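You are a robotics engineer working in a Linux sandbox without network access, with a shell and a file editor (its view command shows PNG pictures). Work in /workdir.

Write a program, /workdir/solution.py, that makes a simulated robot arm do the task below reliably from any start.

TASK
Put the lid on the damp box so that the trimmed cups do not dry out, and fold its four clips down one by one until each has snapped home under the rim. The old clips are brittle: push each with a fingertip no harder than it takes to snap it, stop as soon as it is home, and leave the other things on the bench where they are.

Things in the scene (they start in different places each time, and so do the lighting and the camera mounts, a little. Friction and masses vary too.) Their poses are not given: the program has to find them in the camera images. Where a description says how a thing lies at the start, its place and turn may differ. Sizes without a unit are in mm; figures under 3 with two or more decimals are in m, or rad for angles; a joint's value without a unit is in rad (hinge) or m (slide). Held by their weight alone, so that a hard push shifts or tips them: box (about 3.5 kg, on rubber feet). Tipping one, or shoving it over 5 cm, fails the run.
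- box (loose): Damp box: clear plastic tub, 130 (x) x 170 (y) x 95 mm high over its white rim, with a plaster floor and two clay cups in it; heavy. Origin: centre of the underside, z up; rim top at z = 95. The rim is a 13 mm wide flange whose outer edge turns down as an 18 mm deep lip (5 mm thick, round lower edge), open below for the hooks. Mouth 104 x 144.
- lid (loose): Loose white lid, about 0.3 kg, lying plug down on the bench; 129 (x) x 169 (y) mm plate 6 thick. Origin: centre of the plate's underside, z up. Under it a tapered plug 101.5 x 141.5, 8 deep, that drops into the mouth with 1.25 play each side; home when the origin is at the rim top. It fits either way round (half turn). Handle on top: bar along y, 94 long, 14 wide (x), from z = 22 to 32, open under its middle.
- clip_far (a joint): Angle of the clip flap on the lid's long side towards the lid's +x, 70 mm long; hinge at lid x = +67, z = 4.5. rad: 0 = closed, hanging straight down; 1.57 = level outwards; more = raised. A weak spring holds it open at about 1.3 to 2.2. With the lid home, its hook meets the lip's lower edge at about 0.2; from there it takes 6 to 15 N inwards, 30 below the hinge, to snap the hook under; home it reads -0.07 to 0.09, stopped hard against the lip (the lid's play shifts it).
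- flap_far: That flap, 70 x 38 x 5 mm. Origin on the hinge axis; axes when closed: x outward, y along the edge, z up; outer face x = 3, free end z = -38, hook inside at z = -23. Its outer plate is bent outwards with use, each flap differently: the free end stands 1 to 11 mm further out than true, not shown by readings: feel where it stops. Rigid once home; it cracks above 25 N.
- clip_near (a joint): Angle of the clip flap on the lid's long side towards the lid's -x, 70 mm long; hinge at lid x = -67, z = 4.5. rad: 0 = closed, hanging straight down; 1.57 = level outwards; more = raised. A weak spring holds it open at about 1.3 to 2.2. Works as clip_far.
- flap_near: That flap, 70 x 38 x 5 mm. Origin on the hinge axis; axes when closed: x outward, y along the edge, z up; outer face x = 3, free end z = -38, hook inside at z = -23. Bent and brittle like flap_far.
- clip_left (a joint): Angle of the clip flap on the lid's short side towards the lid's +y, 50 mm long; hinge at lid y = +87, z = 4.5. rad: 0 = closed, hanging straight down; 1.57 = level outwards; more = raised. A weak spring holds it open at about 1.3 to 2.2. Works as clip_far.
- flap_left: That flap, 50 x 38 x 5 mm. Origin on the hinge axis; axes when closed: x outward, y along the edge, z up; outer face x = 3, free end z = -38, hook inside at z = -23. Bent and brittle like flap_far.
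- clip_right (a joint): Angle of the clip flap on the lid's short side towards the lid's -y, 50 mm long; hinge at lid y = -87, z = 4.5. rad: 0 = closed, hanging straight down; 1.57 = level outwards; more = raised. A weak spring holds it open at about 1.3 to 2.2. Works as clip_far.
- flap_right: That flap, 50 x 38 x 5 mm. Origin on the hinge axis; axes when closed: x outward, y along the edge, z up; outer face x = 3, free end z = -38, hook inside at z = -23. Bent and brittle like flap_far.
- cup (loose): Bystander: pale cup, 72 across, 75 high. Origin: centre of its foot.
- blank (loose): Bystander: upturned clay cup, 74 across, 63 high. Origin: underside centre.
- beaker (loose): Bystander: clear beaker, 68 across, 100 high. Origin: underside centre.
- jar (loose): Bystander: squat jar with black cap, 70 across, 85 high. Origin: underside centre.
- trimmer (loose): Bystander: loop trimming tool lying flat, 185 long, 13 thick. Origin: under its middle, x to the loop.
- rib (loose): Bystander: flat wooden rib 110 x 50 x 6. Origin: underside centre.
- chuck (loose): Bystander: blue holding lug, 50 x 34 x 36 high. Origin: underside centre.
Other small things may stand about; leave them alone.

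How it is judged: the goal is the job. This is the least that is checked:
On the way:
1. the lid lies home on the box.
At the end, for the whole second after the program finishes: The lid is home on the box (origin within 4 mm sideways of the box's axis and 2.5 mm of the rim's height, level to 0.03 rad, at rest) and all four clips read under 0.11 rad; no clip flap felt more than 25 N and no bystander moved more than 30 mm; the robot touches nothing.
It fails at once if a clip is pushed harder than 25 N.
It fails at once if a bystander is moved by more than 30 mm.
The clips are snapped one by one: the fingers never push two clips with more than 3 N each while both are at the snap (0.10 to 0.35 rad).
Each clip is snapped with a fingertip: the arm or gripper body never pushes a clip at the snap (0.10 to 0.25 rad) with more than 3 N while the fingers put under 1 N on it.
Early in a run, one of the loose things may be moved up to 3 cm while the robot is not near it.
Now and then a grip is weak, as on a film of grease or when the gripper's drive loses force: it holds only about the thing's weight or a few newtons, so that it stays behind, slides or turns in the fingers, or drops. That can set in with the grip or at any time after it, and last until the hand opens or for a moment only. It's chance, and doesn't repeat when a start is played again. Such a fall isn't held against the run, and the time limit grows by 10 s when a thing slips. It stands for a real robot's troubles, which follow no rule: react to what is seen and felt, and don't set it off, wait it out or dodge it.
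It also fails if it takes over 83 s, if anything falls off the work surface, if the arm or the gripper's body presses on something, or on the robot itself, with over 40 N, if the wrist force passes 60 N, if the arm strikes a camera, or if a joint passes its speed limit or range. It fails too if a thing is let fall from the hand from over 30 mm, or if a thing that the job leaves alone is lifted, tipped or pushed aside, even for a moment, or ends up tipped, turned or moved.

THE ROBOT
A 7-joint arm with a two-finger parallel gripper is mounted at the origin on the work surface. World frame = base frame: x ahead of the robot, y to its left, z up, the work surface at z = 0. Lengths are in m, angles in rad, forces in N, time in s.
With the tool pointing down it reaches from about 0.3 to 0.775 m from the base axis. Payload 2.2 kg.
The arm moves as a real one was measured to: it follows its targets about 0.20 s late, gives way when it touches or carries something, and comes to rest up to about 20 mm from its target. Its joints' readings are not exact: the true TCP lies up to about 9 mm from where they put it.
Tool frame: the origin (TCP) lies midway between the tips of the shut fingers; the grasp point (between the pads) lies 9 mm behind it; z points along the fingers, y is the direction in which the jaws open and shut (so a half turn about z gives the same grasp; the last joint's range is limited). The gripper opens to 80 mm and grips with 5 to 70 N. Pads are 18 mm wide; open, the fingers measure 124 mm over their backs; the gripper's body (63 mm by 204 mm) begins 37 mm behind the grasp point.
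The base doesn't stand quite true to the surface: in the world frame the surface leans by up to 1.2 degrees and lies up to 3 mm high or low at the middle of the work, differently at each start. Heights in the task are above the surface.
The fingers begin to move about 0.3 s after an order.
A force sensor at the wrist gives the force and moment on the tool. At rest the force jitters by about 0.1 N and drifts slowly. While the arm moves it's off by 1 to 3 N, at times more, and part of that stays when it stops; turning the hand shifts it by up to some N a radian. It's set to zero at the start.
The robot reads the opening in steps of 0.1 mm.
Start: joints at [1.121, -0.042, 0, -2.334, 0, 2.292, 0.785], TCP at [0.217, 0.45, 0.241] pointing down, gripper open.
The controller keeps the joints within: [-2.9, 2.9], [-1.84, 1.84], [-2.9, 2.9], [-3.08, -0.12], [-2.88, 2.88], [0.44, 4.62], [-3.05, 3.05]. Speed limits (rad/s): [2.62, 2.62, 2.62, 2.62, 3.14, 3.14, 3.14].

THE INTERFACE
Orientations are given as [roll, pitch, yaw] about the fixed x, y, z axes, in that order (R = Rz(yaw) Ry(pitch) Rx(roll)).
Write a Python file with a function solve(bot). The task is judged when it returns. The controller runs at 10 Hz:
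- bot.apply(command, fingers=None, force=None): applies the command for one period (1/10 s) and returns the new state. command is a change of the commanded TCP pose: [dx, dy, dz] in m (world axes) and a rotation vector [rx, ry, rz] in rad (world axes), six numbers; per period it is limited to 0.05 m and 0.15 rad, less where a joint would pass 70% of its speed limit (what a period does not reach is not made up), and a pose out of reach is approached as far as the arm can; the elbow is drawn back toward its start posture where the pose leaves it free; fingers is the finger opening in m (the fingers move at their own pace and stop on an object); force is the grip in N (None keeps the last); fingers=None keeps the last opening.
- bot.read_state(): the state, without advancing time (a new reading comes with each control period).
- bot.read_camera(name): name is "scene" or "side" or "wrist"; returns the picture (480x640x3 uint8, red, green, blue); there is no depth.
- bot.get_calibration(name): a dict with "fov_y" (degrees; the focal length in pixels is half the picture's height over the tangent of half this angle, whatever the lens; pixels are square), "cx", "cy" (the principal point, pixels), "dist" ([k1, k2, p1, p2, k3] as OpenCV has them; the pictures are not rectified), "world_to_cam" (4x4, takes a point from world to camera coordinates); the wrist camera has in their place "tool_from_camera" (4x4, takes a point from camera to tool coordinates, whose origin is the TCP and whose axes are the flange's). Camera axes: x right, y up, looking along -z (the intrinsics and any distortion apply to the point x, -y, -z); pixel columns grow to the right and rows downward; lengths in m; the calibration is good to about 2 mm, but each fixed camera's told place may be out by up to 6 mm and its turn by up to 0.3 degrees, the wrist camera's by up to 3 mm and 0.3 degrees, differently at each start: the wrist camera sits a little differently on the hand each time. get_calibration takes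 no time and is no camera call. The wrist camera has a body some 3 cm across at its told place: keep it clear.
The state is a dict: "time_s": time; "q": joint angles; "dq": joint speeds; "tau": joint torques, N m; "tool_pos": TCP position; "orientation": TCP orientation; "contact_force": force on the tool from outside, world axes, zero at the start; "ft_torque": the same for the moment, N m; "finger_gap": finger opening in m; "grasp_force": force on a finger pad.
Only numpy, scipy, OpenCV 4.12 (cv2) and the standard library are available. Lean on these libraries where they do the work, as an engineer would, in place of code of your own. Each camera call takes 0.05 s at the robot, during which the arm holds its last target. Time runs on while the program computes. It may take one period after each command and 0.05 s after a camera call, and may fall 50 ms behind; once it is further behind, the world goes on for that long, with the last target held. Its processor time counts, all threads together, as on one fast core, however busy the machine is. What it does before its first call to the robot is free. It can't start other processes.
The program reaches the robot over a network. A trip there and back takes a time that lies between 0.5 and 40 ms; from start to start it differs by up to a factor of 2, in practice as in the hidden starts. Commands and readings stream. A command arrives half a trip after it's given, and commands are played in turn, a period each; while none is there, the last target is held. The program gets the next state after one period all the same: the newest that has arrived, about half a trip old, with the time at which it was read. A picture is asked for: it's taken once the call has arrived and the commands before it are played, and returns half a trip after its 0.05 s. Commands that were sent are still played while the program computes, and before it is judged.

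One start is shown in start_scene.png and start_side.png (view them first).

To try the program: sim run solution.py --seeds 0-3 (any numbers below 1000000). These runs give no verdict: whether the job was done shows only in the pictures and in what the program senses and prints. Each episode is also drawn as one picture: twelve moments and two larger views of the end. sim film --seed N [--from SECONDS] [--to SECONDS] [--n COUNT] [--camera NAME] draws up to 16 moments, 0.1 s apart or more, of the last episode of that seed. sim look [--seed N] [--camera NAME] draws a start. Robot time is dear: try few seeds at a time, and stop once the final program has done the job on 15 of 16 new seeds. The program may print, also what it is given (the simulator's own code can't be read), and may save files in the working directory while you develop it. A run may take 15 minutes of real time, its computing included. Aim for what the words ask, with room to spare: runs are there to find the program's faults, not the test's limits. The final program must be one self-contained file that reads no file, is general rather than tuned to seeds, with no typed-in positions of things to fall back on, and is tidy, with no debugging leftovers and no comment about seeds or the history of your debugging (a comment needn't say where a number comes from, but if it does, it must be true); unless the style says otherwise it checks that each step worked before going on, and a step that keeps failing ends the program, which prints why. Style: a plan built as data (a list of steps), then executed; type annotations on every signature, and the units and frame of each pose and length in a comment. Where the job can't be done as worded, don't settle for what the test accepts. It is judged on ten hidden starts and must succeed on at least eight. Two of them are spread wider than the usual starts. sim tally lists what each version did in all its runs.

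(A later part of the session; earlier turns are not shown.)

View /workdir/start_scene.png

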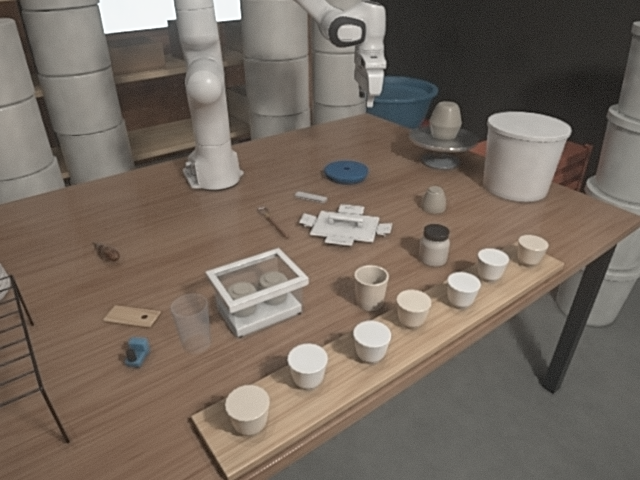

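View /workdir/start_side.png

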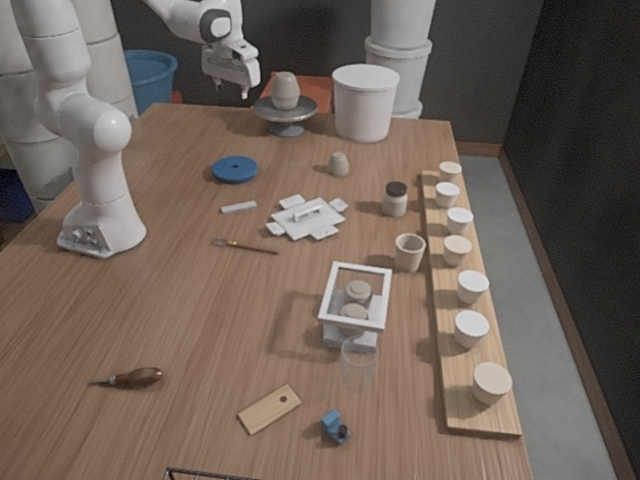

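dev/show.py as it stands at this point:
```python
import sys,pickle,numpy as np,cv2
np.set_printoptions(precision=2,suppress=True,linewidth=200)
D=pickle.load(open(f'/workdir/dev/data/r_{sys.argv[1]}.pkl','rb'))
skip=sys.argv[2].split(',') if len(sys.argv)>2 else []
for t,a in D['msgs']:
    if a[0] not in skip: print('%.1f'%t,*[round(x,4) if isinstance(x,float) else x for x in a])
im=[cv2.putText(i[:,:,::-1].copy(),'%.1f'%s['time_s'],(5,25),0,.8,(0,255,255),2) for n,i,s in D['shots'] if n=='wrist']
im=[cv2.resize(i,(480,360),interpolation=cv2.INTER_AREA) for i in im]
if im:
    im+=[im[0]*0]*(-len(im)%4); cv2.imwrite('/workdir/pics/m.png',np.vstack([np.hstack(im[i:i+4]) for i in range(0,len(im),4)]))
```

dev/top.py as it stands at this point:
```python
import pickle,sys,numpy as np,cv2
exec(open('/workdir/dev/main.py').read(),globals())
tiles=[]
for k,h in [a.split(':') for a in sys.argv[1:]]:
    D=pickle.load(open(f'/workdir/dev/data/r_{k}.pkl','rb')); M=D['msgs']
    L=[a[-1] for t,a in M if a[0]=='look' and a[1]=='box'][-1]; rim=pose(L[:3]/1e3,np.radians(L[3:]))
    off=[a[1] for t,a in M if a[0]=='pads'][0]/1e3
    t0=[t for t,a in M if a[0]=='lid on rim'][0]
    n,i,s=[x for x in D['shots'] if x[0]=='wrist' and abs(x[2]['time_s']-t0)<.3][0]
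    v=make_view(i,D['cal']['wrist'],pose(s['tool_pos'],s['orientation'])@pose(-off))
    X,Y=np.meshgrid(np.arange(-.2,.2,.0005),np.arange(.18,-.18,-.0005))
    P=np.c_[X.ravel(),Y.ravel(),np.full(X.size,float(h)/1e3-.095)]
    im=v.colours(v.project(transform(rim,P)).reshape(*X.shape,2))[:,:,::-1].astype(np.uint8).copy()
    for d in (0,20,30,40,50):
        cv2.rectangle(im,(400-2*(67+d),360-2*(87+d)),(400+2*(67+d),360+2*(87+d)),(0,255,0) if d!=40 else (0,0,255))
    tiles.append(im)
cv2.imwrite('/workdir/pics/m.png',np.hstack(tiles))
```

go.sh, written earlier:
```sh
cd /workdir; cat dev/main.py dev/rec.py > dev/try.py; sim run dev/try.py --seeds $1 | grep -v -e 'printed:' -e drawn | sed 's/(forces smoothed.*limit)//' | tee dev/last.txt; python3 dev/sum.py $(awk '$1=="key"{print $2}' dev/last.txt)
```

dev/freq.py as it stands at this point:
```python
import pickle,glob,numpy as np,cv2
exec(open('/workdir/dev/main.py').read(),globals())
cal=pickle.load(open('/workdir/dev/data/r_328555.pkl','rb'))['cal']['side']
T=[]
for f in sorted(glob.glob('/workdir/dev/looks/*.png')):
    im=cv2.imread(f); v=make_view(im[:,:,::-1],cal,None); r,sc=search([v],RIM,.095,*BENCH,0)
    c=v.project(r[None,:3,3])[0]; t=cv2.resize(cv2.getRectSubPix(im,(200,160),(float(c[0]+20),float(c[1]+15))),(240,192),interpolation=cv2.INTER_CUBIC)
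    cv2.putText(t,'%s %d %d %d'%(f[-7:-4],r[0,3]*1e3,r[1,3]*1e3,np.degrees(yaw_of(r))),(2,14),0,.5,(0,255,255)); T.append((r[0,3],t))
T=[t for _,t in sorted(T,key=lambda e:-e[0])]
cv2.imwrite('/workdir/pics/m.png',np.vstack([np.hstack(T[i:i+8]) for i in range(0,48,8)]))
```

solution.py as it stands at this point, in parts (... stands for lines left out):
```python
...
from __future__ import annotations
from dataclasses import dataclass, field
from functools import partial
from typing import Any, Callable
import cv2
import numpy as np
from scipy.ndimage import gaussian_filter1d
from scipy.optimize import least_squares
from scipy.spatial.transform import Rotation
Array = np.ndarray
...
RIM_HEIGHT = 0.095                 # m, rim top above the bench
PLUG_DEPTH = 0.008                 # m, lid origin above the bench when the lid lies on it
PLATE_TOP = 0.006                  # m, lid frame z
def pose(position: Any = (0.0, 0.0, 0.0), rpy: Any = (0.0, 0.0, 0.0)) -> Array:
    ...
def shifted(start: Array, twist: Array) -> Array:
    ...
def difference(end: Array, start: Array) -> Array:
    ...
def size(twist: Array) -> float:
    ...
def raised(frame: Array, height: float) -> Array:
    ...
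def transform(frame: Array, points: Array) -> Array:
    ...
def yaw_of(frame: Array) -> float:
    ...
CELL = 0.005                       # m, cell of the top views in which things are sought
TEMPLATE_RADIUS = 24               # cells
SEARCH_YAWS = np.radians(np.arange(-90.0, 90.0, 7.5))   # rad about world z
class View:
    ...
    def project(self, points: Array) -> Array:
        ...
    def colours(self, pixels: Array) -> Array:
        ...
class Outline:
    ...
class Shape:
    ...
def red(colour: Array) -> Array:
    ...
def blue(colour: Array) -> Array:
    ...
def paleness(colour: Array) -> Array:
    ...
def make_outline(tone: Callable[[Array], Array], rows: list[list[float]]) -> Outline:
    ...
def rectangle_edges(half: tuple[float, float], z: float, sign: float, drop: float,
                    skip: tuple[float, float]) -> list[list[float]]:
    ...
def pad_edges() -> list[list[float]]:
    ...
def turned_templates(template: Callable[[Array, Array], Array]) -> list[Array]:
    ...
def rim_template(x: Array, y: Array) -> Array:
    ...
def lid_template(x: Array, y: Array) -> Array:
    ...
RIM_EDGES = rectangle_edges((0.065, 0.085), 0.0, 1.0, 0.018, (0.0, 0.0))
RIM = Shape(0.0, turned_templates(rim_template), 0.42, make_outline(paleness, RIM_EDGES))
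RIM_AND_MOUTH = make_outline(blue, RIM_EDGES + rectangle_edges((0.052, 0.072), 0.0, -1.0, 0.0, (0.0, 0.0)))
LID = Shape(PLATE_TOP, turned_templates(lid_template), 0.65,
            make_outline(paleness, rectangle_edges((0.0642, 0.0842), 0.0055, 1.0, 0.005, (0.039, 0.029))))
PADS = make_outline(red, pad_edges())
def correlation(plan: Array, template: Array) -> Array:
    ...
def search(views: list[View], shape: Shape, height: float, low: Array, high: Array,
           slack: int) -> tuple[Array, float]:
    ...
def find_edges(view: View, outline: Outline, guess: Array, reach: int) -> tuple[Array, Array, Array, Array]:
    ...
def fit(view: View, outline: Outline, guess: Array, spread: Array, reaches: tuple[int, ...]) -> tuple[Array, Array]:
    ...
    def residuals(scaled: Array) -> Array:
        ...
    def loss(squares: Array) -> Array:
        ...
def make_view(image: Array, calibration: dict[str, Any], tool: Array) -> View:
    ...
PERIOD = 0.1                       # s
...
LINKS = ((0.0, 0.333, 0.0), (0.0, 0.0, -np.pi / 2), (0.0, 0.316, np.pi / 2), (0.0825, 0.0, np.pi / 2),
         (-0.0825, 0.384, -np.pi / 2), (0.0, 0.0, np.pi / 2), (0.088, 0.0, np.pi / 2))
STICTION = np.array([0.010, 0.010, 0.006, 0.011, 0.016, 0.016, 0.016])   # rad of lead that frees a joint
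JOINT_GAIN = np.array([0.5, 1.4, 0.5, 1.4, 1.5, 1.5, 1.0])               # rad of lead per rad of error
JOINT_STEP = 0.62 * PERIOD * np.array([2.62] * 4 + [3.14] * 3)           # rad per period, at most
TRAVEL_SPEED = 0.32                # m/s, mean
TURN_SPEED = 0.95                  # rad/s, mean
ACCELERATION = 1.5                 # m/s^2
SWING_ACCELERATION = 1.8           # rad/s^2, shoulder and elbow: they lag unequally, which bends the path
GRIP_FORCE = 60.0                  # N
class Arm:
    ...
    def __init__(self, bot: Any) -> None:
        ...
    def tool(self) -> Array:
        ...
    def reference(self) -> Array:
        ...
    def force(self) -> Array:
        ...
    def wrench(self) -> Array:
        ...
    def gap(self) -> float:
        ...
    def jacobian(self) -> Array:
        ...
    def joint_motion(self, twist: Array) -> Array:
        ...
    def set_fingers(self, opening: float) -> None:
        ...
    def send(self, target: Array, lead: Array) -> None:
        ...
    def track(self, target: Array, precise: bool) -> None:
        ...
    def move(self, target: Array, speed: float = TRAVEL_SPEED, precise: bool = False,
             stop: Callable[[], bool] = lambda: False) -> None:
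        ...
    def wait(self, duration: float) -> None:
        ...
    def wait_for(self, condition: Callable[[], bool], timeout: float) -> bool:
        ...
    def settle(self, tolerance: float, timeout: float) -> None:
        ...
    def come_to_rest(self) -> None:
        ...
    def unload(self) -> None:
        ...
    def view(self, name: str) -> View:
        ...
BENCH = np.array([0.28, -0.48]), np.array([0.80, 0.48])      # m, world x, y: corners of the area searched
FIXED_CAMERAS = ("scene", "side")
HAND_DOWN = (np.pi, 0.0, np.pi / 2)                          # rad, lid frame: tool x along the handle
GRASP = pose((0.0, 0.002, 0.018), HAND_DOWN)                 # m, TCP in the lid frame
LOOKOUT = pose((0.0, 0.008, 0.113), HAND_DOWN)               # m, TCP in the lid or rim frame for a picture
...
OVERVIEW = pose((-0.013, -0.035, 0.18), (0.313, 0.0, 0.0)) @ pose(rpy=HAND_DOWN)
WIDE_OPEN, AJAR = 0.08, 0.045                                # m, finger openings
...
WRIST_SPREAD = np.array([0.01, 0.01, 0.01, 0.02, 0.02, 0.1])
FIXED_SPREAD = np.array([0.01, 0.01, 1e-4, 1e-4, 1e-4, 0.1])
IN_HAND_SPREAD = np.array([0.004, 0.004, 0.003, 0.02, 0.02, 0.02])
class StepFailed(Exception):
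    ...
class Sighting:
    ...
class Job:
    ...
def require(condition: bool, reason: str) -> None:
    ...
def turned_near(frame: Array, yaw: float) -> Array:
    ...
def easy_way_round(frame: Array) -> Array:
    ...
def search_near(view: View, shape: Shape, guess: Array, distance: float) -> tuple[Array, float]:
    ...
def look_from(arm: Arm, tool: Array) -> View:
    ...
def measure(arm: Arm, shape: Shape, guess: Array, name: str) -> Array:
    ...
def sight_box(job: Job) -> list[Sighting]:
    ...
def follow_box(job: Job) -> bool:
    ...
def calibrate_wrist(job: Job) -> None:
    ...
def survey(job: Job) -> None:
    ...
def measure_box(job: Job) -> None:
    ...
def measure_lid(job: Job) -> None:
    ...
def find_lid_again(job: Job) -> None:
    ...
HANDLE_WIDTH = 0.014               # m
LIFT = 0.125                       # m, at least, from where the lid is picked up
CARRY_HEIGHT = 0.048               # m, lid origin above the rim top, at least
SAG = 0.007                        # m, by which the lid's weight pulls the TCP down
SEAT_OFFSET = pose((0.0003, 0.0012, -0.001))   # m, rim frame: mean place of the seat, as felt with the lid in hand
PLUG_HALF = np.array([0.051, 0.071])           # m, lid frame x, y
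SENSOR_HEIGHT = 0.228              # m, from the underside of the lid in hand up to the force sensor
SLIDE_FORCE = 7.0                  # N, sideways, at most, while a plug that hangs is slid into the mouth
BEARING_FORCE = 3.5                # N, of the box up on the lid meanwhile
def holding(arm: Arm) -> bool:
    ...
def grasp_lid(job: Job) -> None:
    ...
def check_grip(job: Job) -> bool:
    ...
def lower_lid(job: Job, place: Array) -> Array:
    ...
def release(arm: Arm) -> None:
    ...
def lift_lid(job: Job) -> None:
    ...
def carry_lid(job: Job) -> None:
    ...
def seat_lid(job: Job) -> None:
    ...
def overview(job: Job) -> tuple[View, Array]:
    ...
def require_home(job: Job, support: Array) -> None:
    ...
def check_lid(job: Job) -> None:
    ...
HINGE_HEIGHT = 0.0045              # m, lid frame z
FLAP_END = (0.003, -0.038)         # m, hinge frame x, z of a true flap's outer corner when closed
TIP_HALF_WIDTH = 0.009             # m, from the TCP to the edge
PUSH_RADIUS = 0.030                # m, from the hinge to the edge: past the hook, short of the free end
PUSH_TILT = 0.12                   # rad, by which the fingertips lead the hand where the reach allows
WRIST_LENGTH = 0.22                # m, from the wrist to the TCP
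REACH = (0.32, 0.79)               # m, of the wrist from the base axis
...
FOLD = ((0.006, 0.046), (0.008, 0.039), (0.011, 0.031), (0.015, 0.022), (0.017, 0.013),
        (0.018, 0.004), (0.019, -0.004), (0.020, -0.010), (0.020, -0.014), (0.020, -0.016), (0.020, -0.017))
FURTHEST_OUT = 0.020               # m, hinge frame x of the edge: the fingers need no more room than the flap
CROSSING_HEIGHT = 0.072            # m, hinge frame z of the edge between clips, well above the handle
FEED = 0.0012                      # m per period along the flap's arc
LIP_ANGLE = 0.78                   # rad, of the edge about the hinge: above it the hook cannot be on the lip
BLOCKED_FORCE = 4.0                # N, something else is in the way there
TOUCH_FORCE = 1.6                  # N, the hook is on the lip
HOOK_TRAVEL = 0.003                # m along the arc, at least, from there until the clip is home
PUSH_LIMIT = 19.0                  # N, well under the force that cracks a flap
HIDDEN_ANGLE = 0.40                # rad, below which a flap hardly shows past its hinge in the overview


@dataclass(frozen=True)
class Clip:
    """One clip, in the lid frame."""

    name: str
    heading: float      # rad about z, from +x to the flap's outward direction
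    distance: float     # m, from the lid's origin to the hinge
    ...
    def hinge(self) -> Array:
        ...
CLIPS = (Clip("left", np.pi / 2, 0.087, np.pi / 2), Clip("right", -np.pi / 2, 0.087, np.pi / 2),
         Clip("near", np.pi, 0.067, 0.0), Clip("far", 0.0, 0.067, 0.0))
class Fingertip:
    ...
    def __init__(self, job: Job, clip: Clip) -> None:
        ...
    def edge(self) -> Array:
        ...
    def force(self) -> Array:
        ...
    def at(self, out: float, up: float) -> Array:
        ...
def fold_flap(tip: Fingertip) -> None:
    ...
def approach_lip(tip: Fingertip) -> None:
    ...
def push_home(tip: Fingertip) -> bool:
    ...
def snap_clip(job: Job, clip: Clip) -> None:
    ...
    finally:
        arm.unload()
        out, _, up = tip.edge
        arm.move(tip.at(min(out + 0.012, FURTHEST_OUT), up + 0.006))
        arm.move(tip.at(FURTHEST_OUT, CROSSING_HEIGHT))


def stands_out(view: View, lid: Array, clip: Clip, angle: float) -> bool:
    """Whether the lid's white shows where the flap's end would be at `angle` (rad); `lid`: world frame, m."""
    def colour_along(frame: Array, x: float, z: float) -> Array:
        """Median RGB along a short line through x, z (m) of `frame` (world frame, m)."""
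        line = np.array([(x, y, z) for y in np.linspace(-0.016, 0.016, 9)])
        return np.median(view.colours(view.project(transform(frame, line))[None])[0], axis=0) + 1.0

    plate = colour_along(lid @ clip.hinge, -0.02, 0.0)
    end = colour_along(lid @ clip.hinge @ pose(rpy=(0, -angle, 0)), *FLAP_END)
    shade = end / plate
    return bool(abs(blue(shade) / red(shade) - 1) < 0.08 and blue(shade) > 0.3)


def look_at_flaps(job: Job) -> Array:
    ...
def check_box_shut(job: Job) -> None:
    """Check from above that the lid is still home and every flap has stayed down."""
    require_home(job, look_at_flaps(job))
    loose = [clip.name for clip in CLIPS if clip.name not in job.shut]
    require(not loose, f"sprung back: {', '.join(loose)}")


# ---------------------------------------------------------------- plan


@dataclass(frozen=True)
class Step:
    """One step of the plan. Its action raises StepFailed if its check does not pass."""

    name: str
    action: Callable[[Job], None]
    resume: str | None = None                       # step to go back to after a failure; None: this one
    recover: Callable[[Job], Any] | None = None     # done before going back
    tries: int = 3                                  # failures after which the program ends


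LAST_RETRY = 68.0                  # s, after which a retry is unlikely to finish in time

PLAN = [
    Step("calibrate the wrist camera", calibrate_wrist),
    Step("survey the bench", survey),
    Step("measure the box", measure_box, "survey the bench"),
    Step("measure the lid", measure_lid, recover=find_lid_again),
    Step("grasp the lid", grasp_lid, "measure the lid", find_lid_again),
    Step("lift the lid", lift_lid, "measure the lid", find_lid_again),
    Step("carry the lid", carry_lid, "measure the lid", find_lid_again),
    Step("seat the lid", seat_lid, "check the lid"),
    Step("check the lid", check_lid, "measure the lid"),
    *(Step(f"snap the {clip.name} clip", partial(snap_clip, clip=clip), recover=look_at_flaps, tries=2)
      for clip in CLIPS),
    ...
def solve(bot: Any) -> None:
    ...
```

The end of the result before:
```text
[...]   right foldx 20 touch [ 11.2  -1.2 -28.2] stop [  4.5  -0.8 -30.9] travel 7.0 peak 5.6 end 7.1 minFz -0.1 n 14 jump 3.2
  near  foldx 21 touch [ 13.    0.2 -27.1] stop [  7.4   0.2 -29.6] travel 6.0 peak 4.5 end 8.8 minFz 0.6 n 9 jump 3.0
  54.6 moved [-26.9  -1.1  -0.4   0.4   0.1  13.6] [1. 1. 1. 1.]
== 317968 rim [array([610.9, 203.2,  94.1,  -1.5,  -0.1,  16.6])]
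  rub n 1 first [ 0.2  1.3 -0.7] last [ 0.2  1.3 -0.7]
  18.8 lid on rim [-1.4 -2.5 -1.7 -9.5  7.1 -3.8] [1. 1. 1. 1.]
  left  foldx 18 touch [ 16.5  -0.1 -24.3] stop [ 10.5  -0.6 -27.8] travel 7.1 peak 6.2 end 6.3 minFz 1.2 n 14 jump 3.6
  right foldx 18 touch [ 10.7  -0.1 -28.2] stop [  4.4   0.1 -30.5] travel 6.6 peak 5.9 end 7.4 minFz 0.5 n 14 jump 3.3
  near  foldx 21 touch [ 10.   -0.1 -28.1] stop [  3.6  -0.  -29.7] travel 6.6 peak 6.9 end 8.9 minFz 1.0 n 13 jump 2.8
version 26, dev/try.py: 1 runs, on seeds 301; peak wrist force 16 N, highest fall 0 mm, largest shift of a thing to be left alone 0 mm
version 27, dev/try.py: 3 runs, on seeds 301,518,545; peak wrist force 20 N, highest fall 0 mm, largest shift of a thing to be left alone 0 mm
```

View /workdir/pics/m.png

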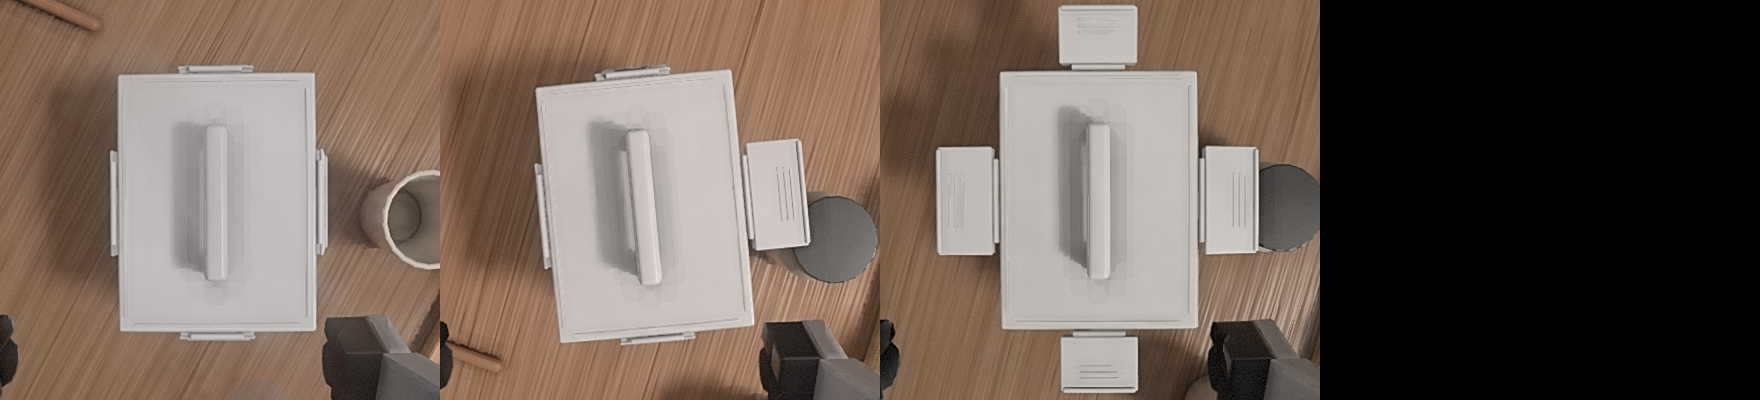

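```bash
cd /workdir && for k in 317968 326273; do python3 dev/show.py $k sight,seat,rub,push | awk '$1>44' | cut -c1-130; done; python3 dev/top.py 317968:85
```

```text
46.5 settle 4 [-2.61 -1.   -3.23  3.1   6.05  2.81]
46.6 fold [ 8.69  0.16 48.88] [ 0.29 -0.51  0.48]
46.7 fold [ 8.03  0.19 46.11] [ 0.33 -0.32  0.87]
46.8 fold [ 8.27  0.42 39.17] [ 0.19 -0.28  0.07]
46.9 fold [10.41  0.59 31.6 ] [ 0.27 -0.12  0.45]
47.0 fold [13.01  0.57 23.39] [0.28 0.09 0.24]
47.1 fold [15.13  0.34 14.2 ] [0.4  0.12 0.58]
47.2 fold [16.65  0.16  4.87] [ 0.28 -0.42  0.11]
47.3 fold [17.01  0.06 -3.66] [-0.06 -0.26 -0.07]
47.4 fold [18.21  0.1  -7.34] [-0.35 -0.56  4.13]
49.4 settle 3 [-0.9   4.18  2.75  2.77 -3.38  5.17]
50.5 settle 1 [ 0.96  0.17 -2.04  1.33 -1.9   0.18]
50.5 shove [ 6.04 70.06 -8.96] [0.31 1.15 0.42]
50.6 shove [ 6.06 70.06 -8.92] [0.1  1.19 0.32]
50.7 shove [ 6.04 70.03 -8.96] [0.15 1.13 0.3 ]
50.8 shove [ 5.9  70.02 -9.29] [0.06 1.27 0.28]
50.9 shove [  5.03  70.   -10.56] [ 0.39  1.31 -0.01]
51.0 shove [  3.13  69.82 -11.93] [-0.02  0.65 -0.1 ]
51.1 shove [  0.64  69.54 -12.65] [ 0.17  1.   -0.25]
51.2 shove [ -2.09  69.35 -12.72] [ 3.26  1.07 -1.1 ]
51.3 shove [ -2.18  69.49 -12.58] [ 5.48  0.75 -1.27]
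51.4 shove [ -2.25  69.53 -12.5 ] [ 7.33  0.67 -1.9 ]
51.5 shove [ -2.31  69.62 -12.44] [ 9.92  0.85 -2.55]
51.6 shove [ -2.36  69.68 -12.37] [11.7   0.65 -3.22]
51.7 shove [ -2.44  69.8  -12.34] [13.93  0.8  -3.84]
51.8 shove [ -2.52  69.86 -12.24] [16.06  1.01 -4.07]
51.9 shove [ -2.88  70.   -11.82] [16.91  0.82 -3.44]
52.0 shove [ -3.82  70.02 -10.69] [17.7   0.31 -2.95]
52.1 shove [-5.26 70.09 -9.06] [18.03  0.2  -2.1 ]
52.2 shove [-6.92 70.17 -7.16] [19.01  0.11 -0.83]
52.3 shove [-8.73 70.22 -5.13] [19.61  0.21 -0.27]
52.4 shove [-10.68  70.25  -3.07] [20.15 -0.24  0.48]
44.2 settle 4 [-2.91 -1.25 -3.29  3.05  7.31  2.12]
44.3 fold [ 9.04  0.74 49.22] [-0.09 -0.4  -0.01]
44.4 fold [ 8.53  0.71 47.09] [ 0.38 -0.41  1.55]
44.5 fold [ 8.03  0.54 39.82] [-0.48 -0.67  0.34]
44.6 fold [ 9.5   0.42 31.89] [-0.62 -0.22  0.53]
44.7 fold [11.71  0.18 23.46] [-0.49 -0.09  0.2 ]
44.8 fold [14.29  0.09 14.41] [ 0.04 -0.27  0.07]
44.9 fold [16.28  0.13  5.14] [-0.76 -0.11 -0.09]
45.0 fold [17.47  0.37  2.45] [-3.69 -1.4   5.58]
47.0 settle 3 [-2.66  1.7  -1.79 -3.27  7.42  4.16]
48.1 settle 1 [ 0.15  0.29 -1.81  0.02 -1.17  2.53]
48.1 shove [ 6.81 69.72 -9.2 ] [-0.32  0.47 -0.03]
48.2 shove [ 6.85 69.73 -9.11] [-0.29  0.7  -0.07]
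48.3 shove [ 6.89 69.74 -9.08] [-0.35  0.58 -0.09]
48.4 shove [ 6.94 69.76 -9.28] [-0.09  0.33  0.05]
48.5 shove [ 5.91 69.58 -9.81] [-0.37  0.51  0.24]
48.6 shove [  3.98  69.25 -10.26] [-0.25  0.29 -0.34]
48.7 shove [  1.45  68.88 -10.41] [-0.28  0.34  0.01]
48.8 shove [ -1.49  68.87 -10.28] [-0.53  0.33 -0.04]
48.9 shove [ -2.51  69.03 -10.14] [ 4.88  0.07 -1.26]
49.0 shove [ -2.56  69.05 -10.04] [ 7.08  0.6  -2.02]
49.1 shove [-2.61 69.12 -9.97] [ 9.03  0.73 -2.77]
49.2 shove [-2.65 69.18 -9.89] [11.47  1.53 -2.87]
49.3 shove [-2.75 69.27 -9.82] [12.86  1.59 -2.91]
49.4 shove [-3.93 69.82 -9.73] [13.41  1.43 -3.7 ]
49.5 shove [-6.07 70.78 -9.65] [13.92  1.98 -3.25]
49.6 shove [-8.8  71.92 -9.6 ] [13.75  2.37 -3.31]
49.7 shove [-11.91  73.2   -9.56] [13.95  2.45 -3.11]
49.8 shove [-15.21  74.46  -9.54] [14.01  2.67 -3.51]
49.9 shove [-18.6   75.69  -9.53] [13.68  3.11 -3.34]
50.0 shove [-22.01  76.86  -9.53] [13.81  2.67 -3.53]
50.1 shove [-25.49  78.03  -9.5 ] [13.6   2.8  -3.43]
50.2 shove [-28.99  78.97  -9.52] [13.7   2.34 -3.67]
50.3 shove [-32.48  79.83  -9.53] [13.19  2.71 -3.39]
50.4 shove [-35.97  80.66  -9.51] [13.45  2.51 -3.6 ]
50.5 shove [-39.48  81.43  -9.51] [13.17  1.94 -3.91]
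54.6 moved [-26.9  -1.1  -0.4   0.4   0.1  13.6] [1. 1. 1. 1.]
54.6 clip far
57.3 settle 2 [ 1.18  0.61  1.5  -0.25 -7.21  2.13]
57.4 fold [ 6.87 -0.17 47.12] [0.31 0.19 0.42]
57.5 fold [ 8.28 -0.19 47.94] [ 0.17 -0.2   1.02]
57.6 fold [ 9.38  0.07 44.15] [ 0.58 -0.64  1.18]
57.7 fold [10.94  0.52 36.38] [-0.    0.06  0.64]
57.8 fold [13.18  0.96 26.41] [ 0.18 -0.62  0.47]
57.9 fold [15.32  1.14 15.76] [ 0.18 -0.38  1.03]
58.0 fold [16.9   1.28  5.57] [ 0.29 -0.23  0.51]
58.1 fold [17.52  1.33 -3.13] [-0.84 -0.33  0.22]
58.2 fold [18.89  1.26 -6.47] [-0.31 -0.33  3.94]
58.3 fold [20.01  1.12 -6.87] [-0.84 -0.21  5.15]
```

```bash
cd /workdir && python3 - <<'E'
s=open('dev/main.py').read()
def rep(a,b):
    global s
    assert s.count(a)==1,(a,s.count(a)); s=s.replace(a,b)
rep('''# the last flap met a neighbour of the box
''','''# the last flap met a neighbour of the box
    shoves: int = 0                                                  # times the box has been slid to free a flap
''')
rep('''SHOVE = 0.036                      # m, by which a corner of the box is slid to free a flap; its middle moves less
SHOVE_LIMIT = 27.0                 # N
''','''SHOVES = (0.036, 0.017)            # m, slides of a corner of the box, in turn; its middle moves under 45 mm in all
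SHOVE_LIMIT = 34.0                 # N
''')
rep('''BLOCKED_FORCE = 4.0                # N, felt above that angle: something stands in the flap's way
''','''BLOCKED_FORCE = 4.0                # N, felt above that angle: something stands in the flap's way
FOLD_LIMIT = 6.0                   # N, the same in the quick fold, where the force reading is rougher
''')
rep('''        if np.linalg.norm(tip.force) > BLOCKED_FORCE:
            return False
    arm.settle(0.003, 0.5)
''','''        if np.linalg.norm(tip.force) > FOLD_LIMIT:
            return False
    arm.settle(0.003, 0.5)
    if np.linalg.norm(tip.force) > BLOCKED_FORCE:
        return False
''')
a=s.index('def shove_corner'); b=s.index('def stands_out')
s=s[:a]+'''def shove_corner(tip: Fingertip, along: float, distance: float) -> None:
    """Slide the box's rim inwards by `distance` at y = `along` (m, hinge frame); stop if it sticks or lifts.

    Pushed near a corner the box slews, at half the force of a straight slide; bearing down keeps it flat.
    """
    arm = tip.arm
    arm.move(tip.at(0.008, 0.04, along), precise=True)
    arm.settle(0.005, 0.4)
    tip.zero = arm.force
    arm.move(tip.at(0.007, -0.013, along), 0.06, True, stop=lambda: tip.force[2] > FOLD_LIMIT)
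    if tip.force[2] > FOLD_LIMIT:
        return
    arm.settle(0.003, 0.4)
    lowest = tip.edge[2]
    for _ in range(50):
        (out, _, up), force = tip.edge, tip.force
        dbg('shove', tip.edge*1e3, tip.force)
        lowest = min(lowest, up)
        if out < -distance or np.linalg.norm(force) > SHOVE_LIMIT or up > lowest + 0.003:
            return
        sink = 0.0008 * (0.3 * force[0] - force[2]) if up > -0.021 else 0.0
        tip.advance(np.array([-0.0035, 0.0004 * force[1], -sink]))


def make_room(job: Job, clip: Clip) -> None:
    """Slide the box a little away from whatever blocks a flap, which stays put, and measure it again."""
    require(job.shoves < len(SHOVES), "the box has been slid as far as it may be")
    print(f"Sliding the box clear of what blocks the {clip.name} flap.")
    tip, side = Fingertip(job, clip), (-1) ** job.shoves
    shove_corner(tip, side * clip.corner, SHOVES[job.shoves])
    job.shoves += 1
    travel = max(0.0, -tip.edge[0])
    tip.back_away()
    expected = shifted(job.rim, travel * np.r_[-0.7 * tip.hinge[:3, 0], 0, 0, 80 * side * clip.corner])
    rim_in_lid = np.linalg.inv(job.lid) @ job.rim
    view = look_from(job.arm, expected @ OVERVIEW)
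    rough, _ = search_near(view, LID, expected, 0.04)
    job.lid, support = fit(view, LID.outline, rough, WRIST_SPREAD, (20, 8, 3, 2))
    require(support.min() > 0.4, "the lid's edges do not fit its shape")
    motion = np.linalg.inv(job.rim) @ job.lid @ rim_in_lid
    dbg('moved', desc(motion), support)
    job.rim = job.rim @ pose((*motion[:2, 3], 0.0), (0, 0, yaw_of(motion)))
    require(np.linalg.norm(motion[:2, 3]) > 0.005, "the box does not slide")


'''+s[b:]
rep('''partial(snap_clip, clip=clip),
           recover=partial(prepare_retry, clip=clip), tries=2) for clip in CLIPS),''','''partial(snap_clip, clip=clip), recover=partial(prepare_retry, clip=clip))
      for clip in CLIPS),''')
rep('Clip("near", np.pi, 0.067, 0.07, 0.0), Clip("far", 0.0, 0.067, 0.07, 0.0)','Clip("near", np.pi, 0.067, 0.073, 0.0), Clip("far", 0.0, 0.067, 0.073, 0.0)')
open('dev/main.py','w').write(s)
E
bash dev/go.sh 518,545; sim tally | tail -2;  for k in 317968 326273; do python3 dev/show.py $k x | grep shove | cut -c1-130; done; python3 dev/sum.py 317968 326273 >/dev/null
```

View /workdir/pics/m.png

```text
seed 518: ran (81.39 s, 1.02 s of it while the program computed)
  peaks : {'wrist_N': 21.19, 'joint_speed': 0.51}
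    The box has been moved.
    46.1 s: could not snap the far clip: something stands in the flap's way.
    Sliding the box clear of what blocks the far flap.
    60.3 s: could not snap the far clip: something stands in the flap's way.
    Sliding the box clear of what blocks the far flap.
    Done after 80.1 s: the lid is home and all four clips snapped.
    key 326273 t 80.0083
seed 545: ran (71.08 s, 0.92 s of it while the program computed)
  peaks : {'wrist_N': 30.66, 'joint_speed': 0.53}
    49.0 s: could not snap the far clip: something stands in the flap's way.
    Sliding the box clear of what blocks the far flap.
    Done after 69.8 s: the lid is home and all four clips snapped.
    key 317968 t 69.7
2 run
== 326273 rim [array([610.8, 183.6,  98.2,  -0.7,   0. ,   8.9])]
  rub n 1 first [-0.1  1.1 -1. ] last [-0.1  1.1 -1. ]
  10.1 follow [24.7 15.   0.  -0.   0.  -0.2] 0.8892424242424243 0.8269696969696969
  17.9 lid on rim [-0.5 -3.1 -2.4  0.6  4.  -2.6] [1. 1. 1. 1.]
  left  foldx 18 touch [ 18.1   0.3 -22.9] stop [ 12.8  -1.8 -27.7] travel 7.1 peak 4.9 end 5.3 minFz 1.4 n 14 jump 3.5
  right foldx 20 touch [ 11.2  -1.2 -28.1] stop [  4.5  -0.8 -30.9] travel 7.0 peak 5.4 end 6.7 minFz 0.1 n 14 jump 3.5
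  near  foldx 21 touch [ 13.    0.2 -27.1] stop [  7.3   0.2 -29.6] travel 6.2 peak 4.2 end 8.4 minFz 0.9 n 9 jump 3.2
  55.2 moved [-25.6  -2.   -0.5   0.5   0.2  12.9] [1. 1. 1. 1.]
  68.9 moved [-13.    1.2   0.1  -0.2  -0.1  -6.6] [1. 1. 1. 1.]
  [left 0.51 0.63]  [right 0.40 0.66]  [near 0.40 0.64]  [far 0.40 0.71]  80.0 lid on rim [-0.1 -3.2 -2.7  6.9  6.6 -3.4] [1. 1. 1. 1.]
  far   foldx 18 touch [ 16.6   0.4 -30.1] stop [  9.2   0.5 -33.3] travel 7.0 peak 5.7 end 6.0 minFz -1.0 n 11 jump 3.8
== 317968 rim [array([610.9, 203.1,  94. ,  -1.5,  -0. ,  16.6])]
  rub n 1 first [ 0.1  1.2 -0.7] last [ 0.1  1.2 -0.7]
  18.7 lid on rim [-1.6 -2.5 -1.3 -7.8 -0.8 -2.9] [1.  1.  0.5 1. ]
  left  foldx 18 touch [ 16.5  -0.  -24.2] stop [ 10.6  -0.6 -27.9] travel 7.0 peak 6.1 end 6.0 minFz 1.2 n 14 jump 3.3
  right foldx 18 touch [ 10.9  -0.2 -28.2] stop [  4.3   0.2 -30.5] travel 6.8 peak 6.2 end 8.0 minFz 0.9 n 16 jump 3.5
  near  foldx 21 touch [ 10.   -0.1 -28.1] stop [  3.5  -0.  -29.7] travel 6.7 peak 7.3 end 8.6 minFz 2.1 n 13 jump 3.4
  58.5 moved [-26.8   1.2  -0.5   0.4   0.3  12.5] [1. 1. 1. 1.]
  [left 0.44 0.63]  [right 0.40 0.67]  [near 0.40 0.63]  [far 0.40 0.64]  69.7 lid on rim [ -0.9  -2.6  -1.6 -12.9   7.8  -3.1] [1. 1. 1. 1.]
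  far   foldx 18 touch [ 11.1  -0.8 -32. ] stop [  4.8  -0.6 -33.8] travel 5.8 peak 5.2 end 6.0 minFz -1.7 n 10 jump 2.7
version 27, dev/try.py: 3 runs, on seeds 301,518,545; peak wrist force 20 N, highest fall 0 mm, largest shift of a thing to be left alone 0 mm
version 28, dev/try.py: 2 runs, on seeds 518,545; peak wrist force 31 N, highest fall 0 mm, largest shift of a thing to be left alone 0 mm
51.1 shove [  5.89  72.97 -11.12] [-0.7   0.49  0.3 ]
51.2 shove [  5.91  72.93 -11.1 ] [-0.44  0.69  0.03]
51.4 shove [  5.92  72.93 -11.1 ] [-0.23  0.48  0.21]
51.5 shove [  5.89  72.95 -11.27] [-0.11  0.47  0.36]
51.5 shove [  5.11  72.86 -12.18] [-0.06  0.57 -0.19]
51.6 shove [  3.26  72.69 -13.11] [-0.06  0.36  0.09]
51.8 shove [  0.76  72.42 -13.51] [0.04 0.63 0.32]
51.9 shove [ -2.04  72.07 -13.5 ] [ 2.8   1.05 -1.36]
52.0 shove [ -2.15  72.17 -13.37] [ 4.82  1.19 -1.66]
52.0 shove [ -2.24  72.21 -13.36] [ 6.71  1.16 -0.87]
52.1 shove [ -2.29  72.32 -13.34] [ 8.57  1.21 -0.48]
52.2 shove [ -2.34  72.4  -13.3 ] [10.39  0.78  0.32]
52.4 shove [ -2.41  72.46 -13.32] [12.5   0.59  1.29]
52.5 shove [ -2.45  72.54 -13.31] [14.29  0.15  1.64]
52.5 shove [ -2.5   72.64 -13.29] [16.27  0.27  1.75]
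52.6 shove [ -2.54  72.68 -13.29] [17.98  0.6   2.58]
52.8 shove [ -2.58  72.75 -13.3 ] [19.67  0.37  3.46]
52.9 shove [ -2.61  72.84 -13.29] [21.25  0.52  4.28]
53.0 shove [ -2.65  72.88 -13.28] [23.15  0.23  4.47]
53.0 shove [ -2.68  72.98 -13.25] [25.04 -0.1   5.1 ]
53.1 shove [ -2.85  73.1  -13.26] [25.78  0.33  5.81]
53.2 shove [ -4.03  73.66 -13.2 ] [26.76  0.69  6.7 ]
53.4 shove [ -5.47  74.27 -13.22] [27.54  0.62  7.27]
53.5 shove [ -6.96  74.93 -13.18] [28.2   0.74  7.64]
53.5 shove [ -8.78  75.62 -13.18] [28.38  0.95  7.43]
53.6 shove [-10.94  76.48 -13.15] [28.35  1.45  8.34]
53.8 shove [-13.35  77.48 -13.13] [28.97  1.77  8.35]
53.9 shove [-15.95  78.39 -13.13] [29.02  1.94  8.5 ]
54.0 shove [-18.8   79.44 -13.1 ] [28.98  2.    9.15]
54.0 shove [-21.84  80.48 -13.11] [29.15  2.38  8.81]
54.1 shove [-25.08  81.65 -13.1 ] [29.07  2.24  8.78]
54.2 shove [-28.5   82.78 -13.1 ] [28.88  2.61  8.78]
54.4 shove [-31.97  83.94 -13.1 ] [28.86  2.86  8.82]
54.5 shove [-35.45  85.08 -13.08] [28.27  3.    9.07]
54.5 shove [-39.    86.27 -13.1 ] [28.3   2.61  9.03]
48.2 shove [  6.94  72.87 -11.3 ] [-0.08  0.94 -0.2 ]
48.3 shove [  7.04  72.88 -10.98] [-0.22  0.66 -0.59]
48.4 shove [  7.06  72.88 -10.94] [-0.07  0.76 -0.32]
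48.5 shove [  7.02  72.9  -11.05] [ 0.13  0.39 -0.34]
48.6 shove [  5.99  72.67 -11.71] [-0.04  0.57 -0.39]
48.7 shove [  4.09  72.33 -12.38] [-0.03  0.12 -0.34]
48.8 shove [  1.57  72.   -12.85] [-0.47  0.63 -0.74]
48.9 shove [ -1.37  71.99 -13.11] [ 0.11  0.58 -0.77]
49.0 shove [ -2.35  72.18 -13.02] [ 4.78  0.39 -1.74]
49.1 shove [ -2.43  72.2  -13.  ] [ 6.68  0.58 -1.55]
49.2 shove [ -2.48  72.25 -12.98] [ 8.74  1.29 -1.05]
49.3 shove [ -2.56  72.32 -13.02] [10.8   0.88 -0.01]
49.4 shove [ -2.6   72.39 -13.01] [13.01  0.57  0.83]
49.5 shove [ -2.67  72.5  -13.04] [14.73  0.84  1.87]
49.6 shove [ -2.67  72.55 -13.  ] [16.64  1.05  2.46]
49.7 shove [ -2.79  72.64 -13.03] [18.25  1.61  3.52]
49.8 shove [ -3.83  73.09 -12.96] [18.49  0.91  4.19]
49.9 shove [ -5.39  73.72 -12.98] [19.48  0.86  4.69]
50.0 shove [ -7.33  74.45 -12.98] [19.73  1.14  5.49]
50.1 shove [ -9.63  75.22 -12.94] [19.88  1.39  5.78]
50.2 shove [-12.27  76.15 -12.96] [20.07  1.45  5.54]
50.3 shove [-15.19  77.08 -12.96] [19.8   1.64  5.68]
50.4 shove [-18.26  78.04 -12.93] [20.05  1.89  5.92]
50.5 shove [-21.43  78.96 -12.95] [19.87  2.11  5.73]
50.6 shove [-24.64  79.87 -12.96] [19.83  2.12  6.07]
50.7 shove [-27.9   80.8  -12.93] [19.85  2.28  6.31]
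50.8 shove [-31.22  81.7  -12.95] [19.49  1.94  5.86]
50.9 shove [-34.65  82.59 -12.96] [19.73  2.24  6.09]
51.0 shove [-38.17  83.48 -12.98] [19.18  1.88  6.27]
62.5 shove [  5.98 -71.44 -11.79] [-0.21 -0.1   0.14]
62.6 shove [  5.99 -71.42 -11.8 ] [-0.24 -0.02 -0.11]
62.7 shove [  6.37 -71.49 -11.7 ] [-0.25 -0.14 -0.01]
62.8 shove [  6.69 -71.59 -12.17] [-0.05  0.01  0.28]
62.9 shove [  5.97 -71.51 -13.92] [-0.21 -0.43 -0.22]
63.0 shove [  4.08 -71.36 -15.63] [-0.05 -0.33 -0.64]
63.1 shove [  1.59 -71.2  -16.39] [ 0.29 -0.34 -0.23]
63.2 shove [ -1.29 -71.1  -16.45] [-0.21 -0.52  0.09]
63.3 shove [ -3.59 -71.23 -16.29] [ 3.94  0.55 -2.17]
63.4 shove [ -3.64 -71.21 -16.27] [ 6.03  0.35 -1.81]
63.5 shove [ -3.69 -71.17 -16.26] [ 7.42  0.35 -1.11]
63.6 shove [ -3.73 -71.14 -16.26] [9.35 0.32 0.22]
63.7 shove [ -3.78 -71.08 -16.28] [10.99 -0.15  0.91]
63.8 shove [ -3.83 -71.07 -16.27] [13.19 -0.    1.07]
63.9 shove [ -3.85 -71.02 -16.26] [15.16 -0.29  1.83]
64.0 shove [ -3.87 -70.97 -16.26] [16.75 -0.31  2.48]
64.1 shove [ -4.05 -70.98 -16.26] [17.69 -0.51  3.8 ]
64.2 shove [ -5.1  -71.34 -16.27] [18.65 -0.89  4.46]
64.3 shove [ -6.57 -71.81 -16.26] [19.27 -0.91  4.98]
64.4 shove [ -8.55 -72.42 -16.3 ] [19.22 -1.11  5.01]
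64.5 shove [-10.98 -73.22 -16.32] [19.12 -1.22  5.84]
64.6 shove [-13.75 -74.02 -16.38] [19.38 -1.36  6.05]
64.7 shove [-16.73 -74.89 -16.41] [19.35 -1.47  6.01]
64.8 shove [-19.98 -75.77 -16.41] [19.5  -2.37  6.  ]
```

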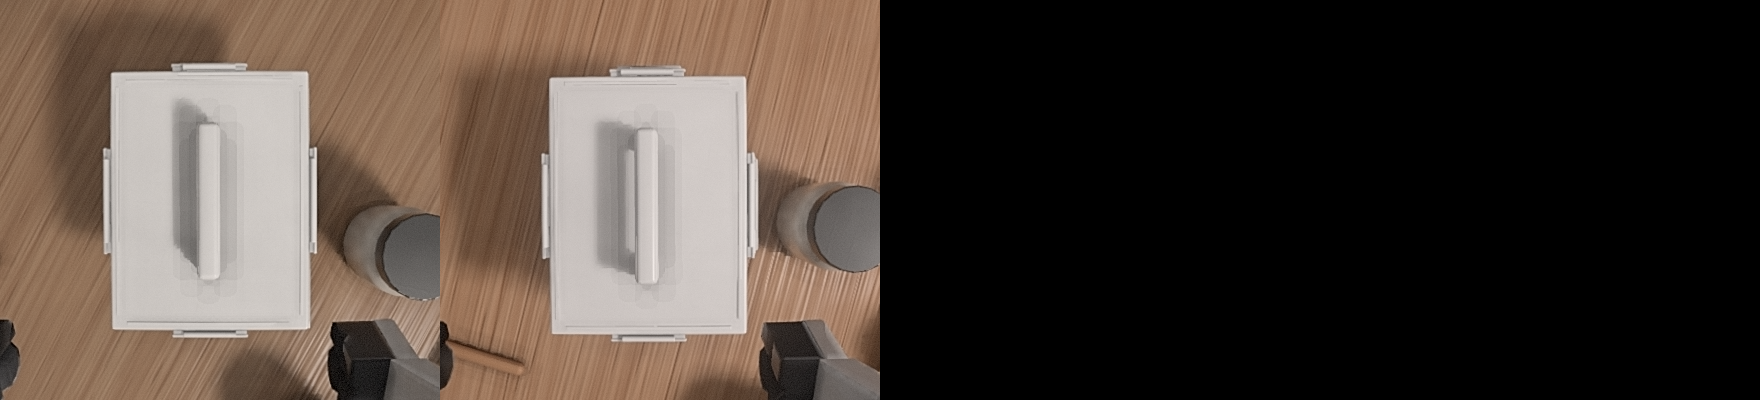

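```bash
cd /workdir && python3 - <<'E'
s=open('dev/main.py').read()
def rep(a,b):
    global s
    assert s.count(a)==1,(a,s.count(a)); s=s.replace(a,b)
rep("SHOVE_LIMIT = 34.0 ","SHOVE_LIMIT = 37.0 ")
rep('''    require_home(job, look_at_flaps(job))
''','''    require(job.arm.state["time_s"] < LAST_LOOK, "no time is left for a picture")
    require_home(job, look_at_flaps(job))
''')
rep('''in the overview

''','''in the overview
LAST_LOOK = 78.0                   # s, after which the closing picture would overrun the time limit

''')
open('dev/main.py','w').write(s)
E
cat dev/main.py dev/rec.py > dev/try.py; cat >> dev/try.py <<'E'
_ff=fold_flap; _n=[0]
def fold_flap(tip):
    _n[0]+=1; r=_ff(tip); dbg('folded',r)
    return r and _n[0]>1
E
sim run dev/try.py --seeds 542 | tee dev/last.txt; k=$(awk '$1=="key"{print $2}' dev/last.txt); python3 dev/show.py $k x | grep -e shove -e folded| awk 'NR%2==1 || /fold/' | cut -c1-130;  python3 dev/sum.py $k; sim tally | tail -2
```

View /workdir/pics/m.png

```text
seed 542: ran (73.97 s, 0.97 s of it while the program computed)
  peaks (forces smoothed over 0.04 s; joint_speed as a share of its limit): {'wrist_N': 33.67, 'joint_speed': 0.52}
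  printed:
    24.7 s: could not snap the left clip: something stands in the flap's way.
    Sliding the box clear of what blocks the left flap.
    Done after 72.7 s: the lid is home and all four clips snapped.
    key 324472 t 72.575
seed 542 drawn, picture: /workdir/pics/film_64_542.png
1 run
23.6 folded True
27.7 shove [  2.27  57.19 -13.78] [ 0.24 -0.    0.1 ]
27.9 shove [  0.79  55.81 -13.55] [0.31 0.28 0.42]
28.1 shove [  0.19  54.89 -13.64] [2.2  1.39 0.75]
28.3 shove [ -0.03  54.06 -14.31] [4.44 1.88 2.39]
28.5 shove [ -0.17  54.16 -14.21] [7.57 0.13 0.35]
28.7 shove [ -0.3   54.17 -14.25] [10.57 -0.61  0.78]
28.9 shove [ -0.44  54.16 -14.35] [13.66 -0.43  2.42]
29.1 shove [ -0.54  54.15 -14.46] [16.65 -0.43  3.42]
29.3 shove [ -0.64  54.1  -14.49] [19.78 -0.18  4.12]
29.5 shove [ -0.76  54.09 -14.54] [22.6   0.11  5.2 ]
29.7 shove [ -0.87  54.09 -14.6 ] [25.89 -0.14  6.19]
29.9 shove [ -0.97  54.09 -14.65] [28.48  0.13  6.88]
30.1 shove [ -1.12  54.07 -14.69] [30.45  0.69  8.76]
30.3 shove [ -4.21  55.27 -14.79] [31.96  2.52  8.98]
30.5 shove [ -8.63  56.76 -14.99] [32.52  2.57  9.55]
30.7 shove [-14.1   58.5  -15.08] [32.28  3.28 10.18]
30.9 shove [-21.01  60.66 -15.22] [31.69  2.72  9.76]
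31.1 shove [-28.79  63.06 -15.33] [31.42  3.07  9.62]
31.3 shove [-36.57  65.46 -15.42] [30.56  3.53  9.69]
38.1 folded True
46.7 folded True
56.1 folded True
64.7 folded True
== 324472 rim [array([686.1, 134.5, 101.6,   0.2,  -1.4, -15.7])]
  rub n 1 first [-0.1  1.4 -1.5] last [-0.1  1.4 -1.5]
  20.3 lid on rim [ 0.  -1.3 -2.2  3.2 -1.  -7.1] [1. 1. 1. 1.]
  34.7 moved [  2.5 -31.8  -0.5   0.1   0.4  11.3] [1. 1. 1. 1.]
  left  foldx 19 touch [ 13.6  -3.1 -26.1] stop [  7.2  -3.6 -28.9] travel 7.1 peak 5.9 end 6.2 minFz 1.5 n 14 jump 3.3
  right foldx 20 touch [  6.4  -0.7 -29.6] stop [  0.1  -0.5 -31. ] travel 6.3 peak 6.5 end 8.1 minFz 0.1 n 16 jump 3.3
  near  foldx 21 touch [ 12.2   0.4 -27.6] stop [  6.6   0.4 -29.8] travel 6.0 peak 4.5 end 8.0 minFz 0.7 n 10 jump 2.8
  [left 0.40 0.66]  [right 0.40 0.68]  [near 0.40 0.67]  [far 0.40 0.68]  72.6 lid on rim [ 0.2 -1.5 -3.2  9.2  2.4 -5.5] [1. 1. 1. 1.]
  far   foldx 21 touch [ 12.6  -0.5 -26.9] stop [  6.   -0.3 -30.1] travel 7.2 peak 7.3 end 7.4 minFz 0.9 n 19 jump 3.6
version 28, dev/try.py: 2 runs, on seeds 518,545; peak wrist force 31 N, highest fall 0 mm, largest shift of a thing to be left alone 0 mm
version 29, dev/try.py: 1 runs, on seeds 542; peak wrist force 34 N, highest fall 0 mm, largest shift of a thing to be left alone 0 mm
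```

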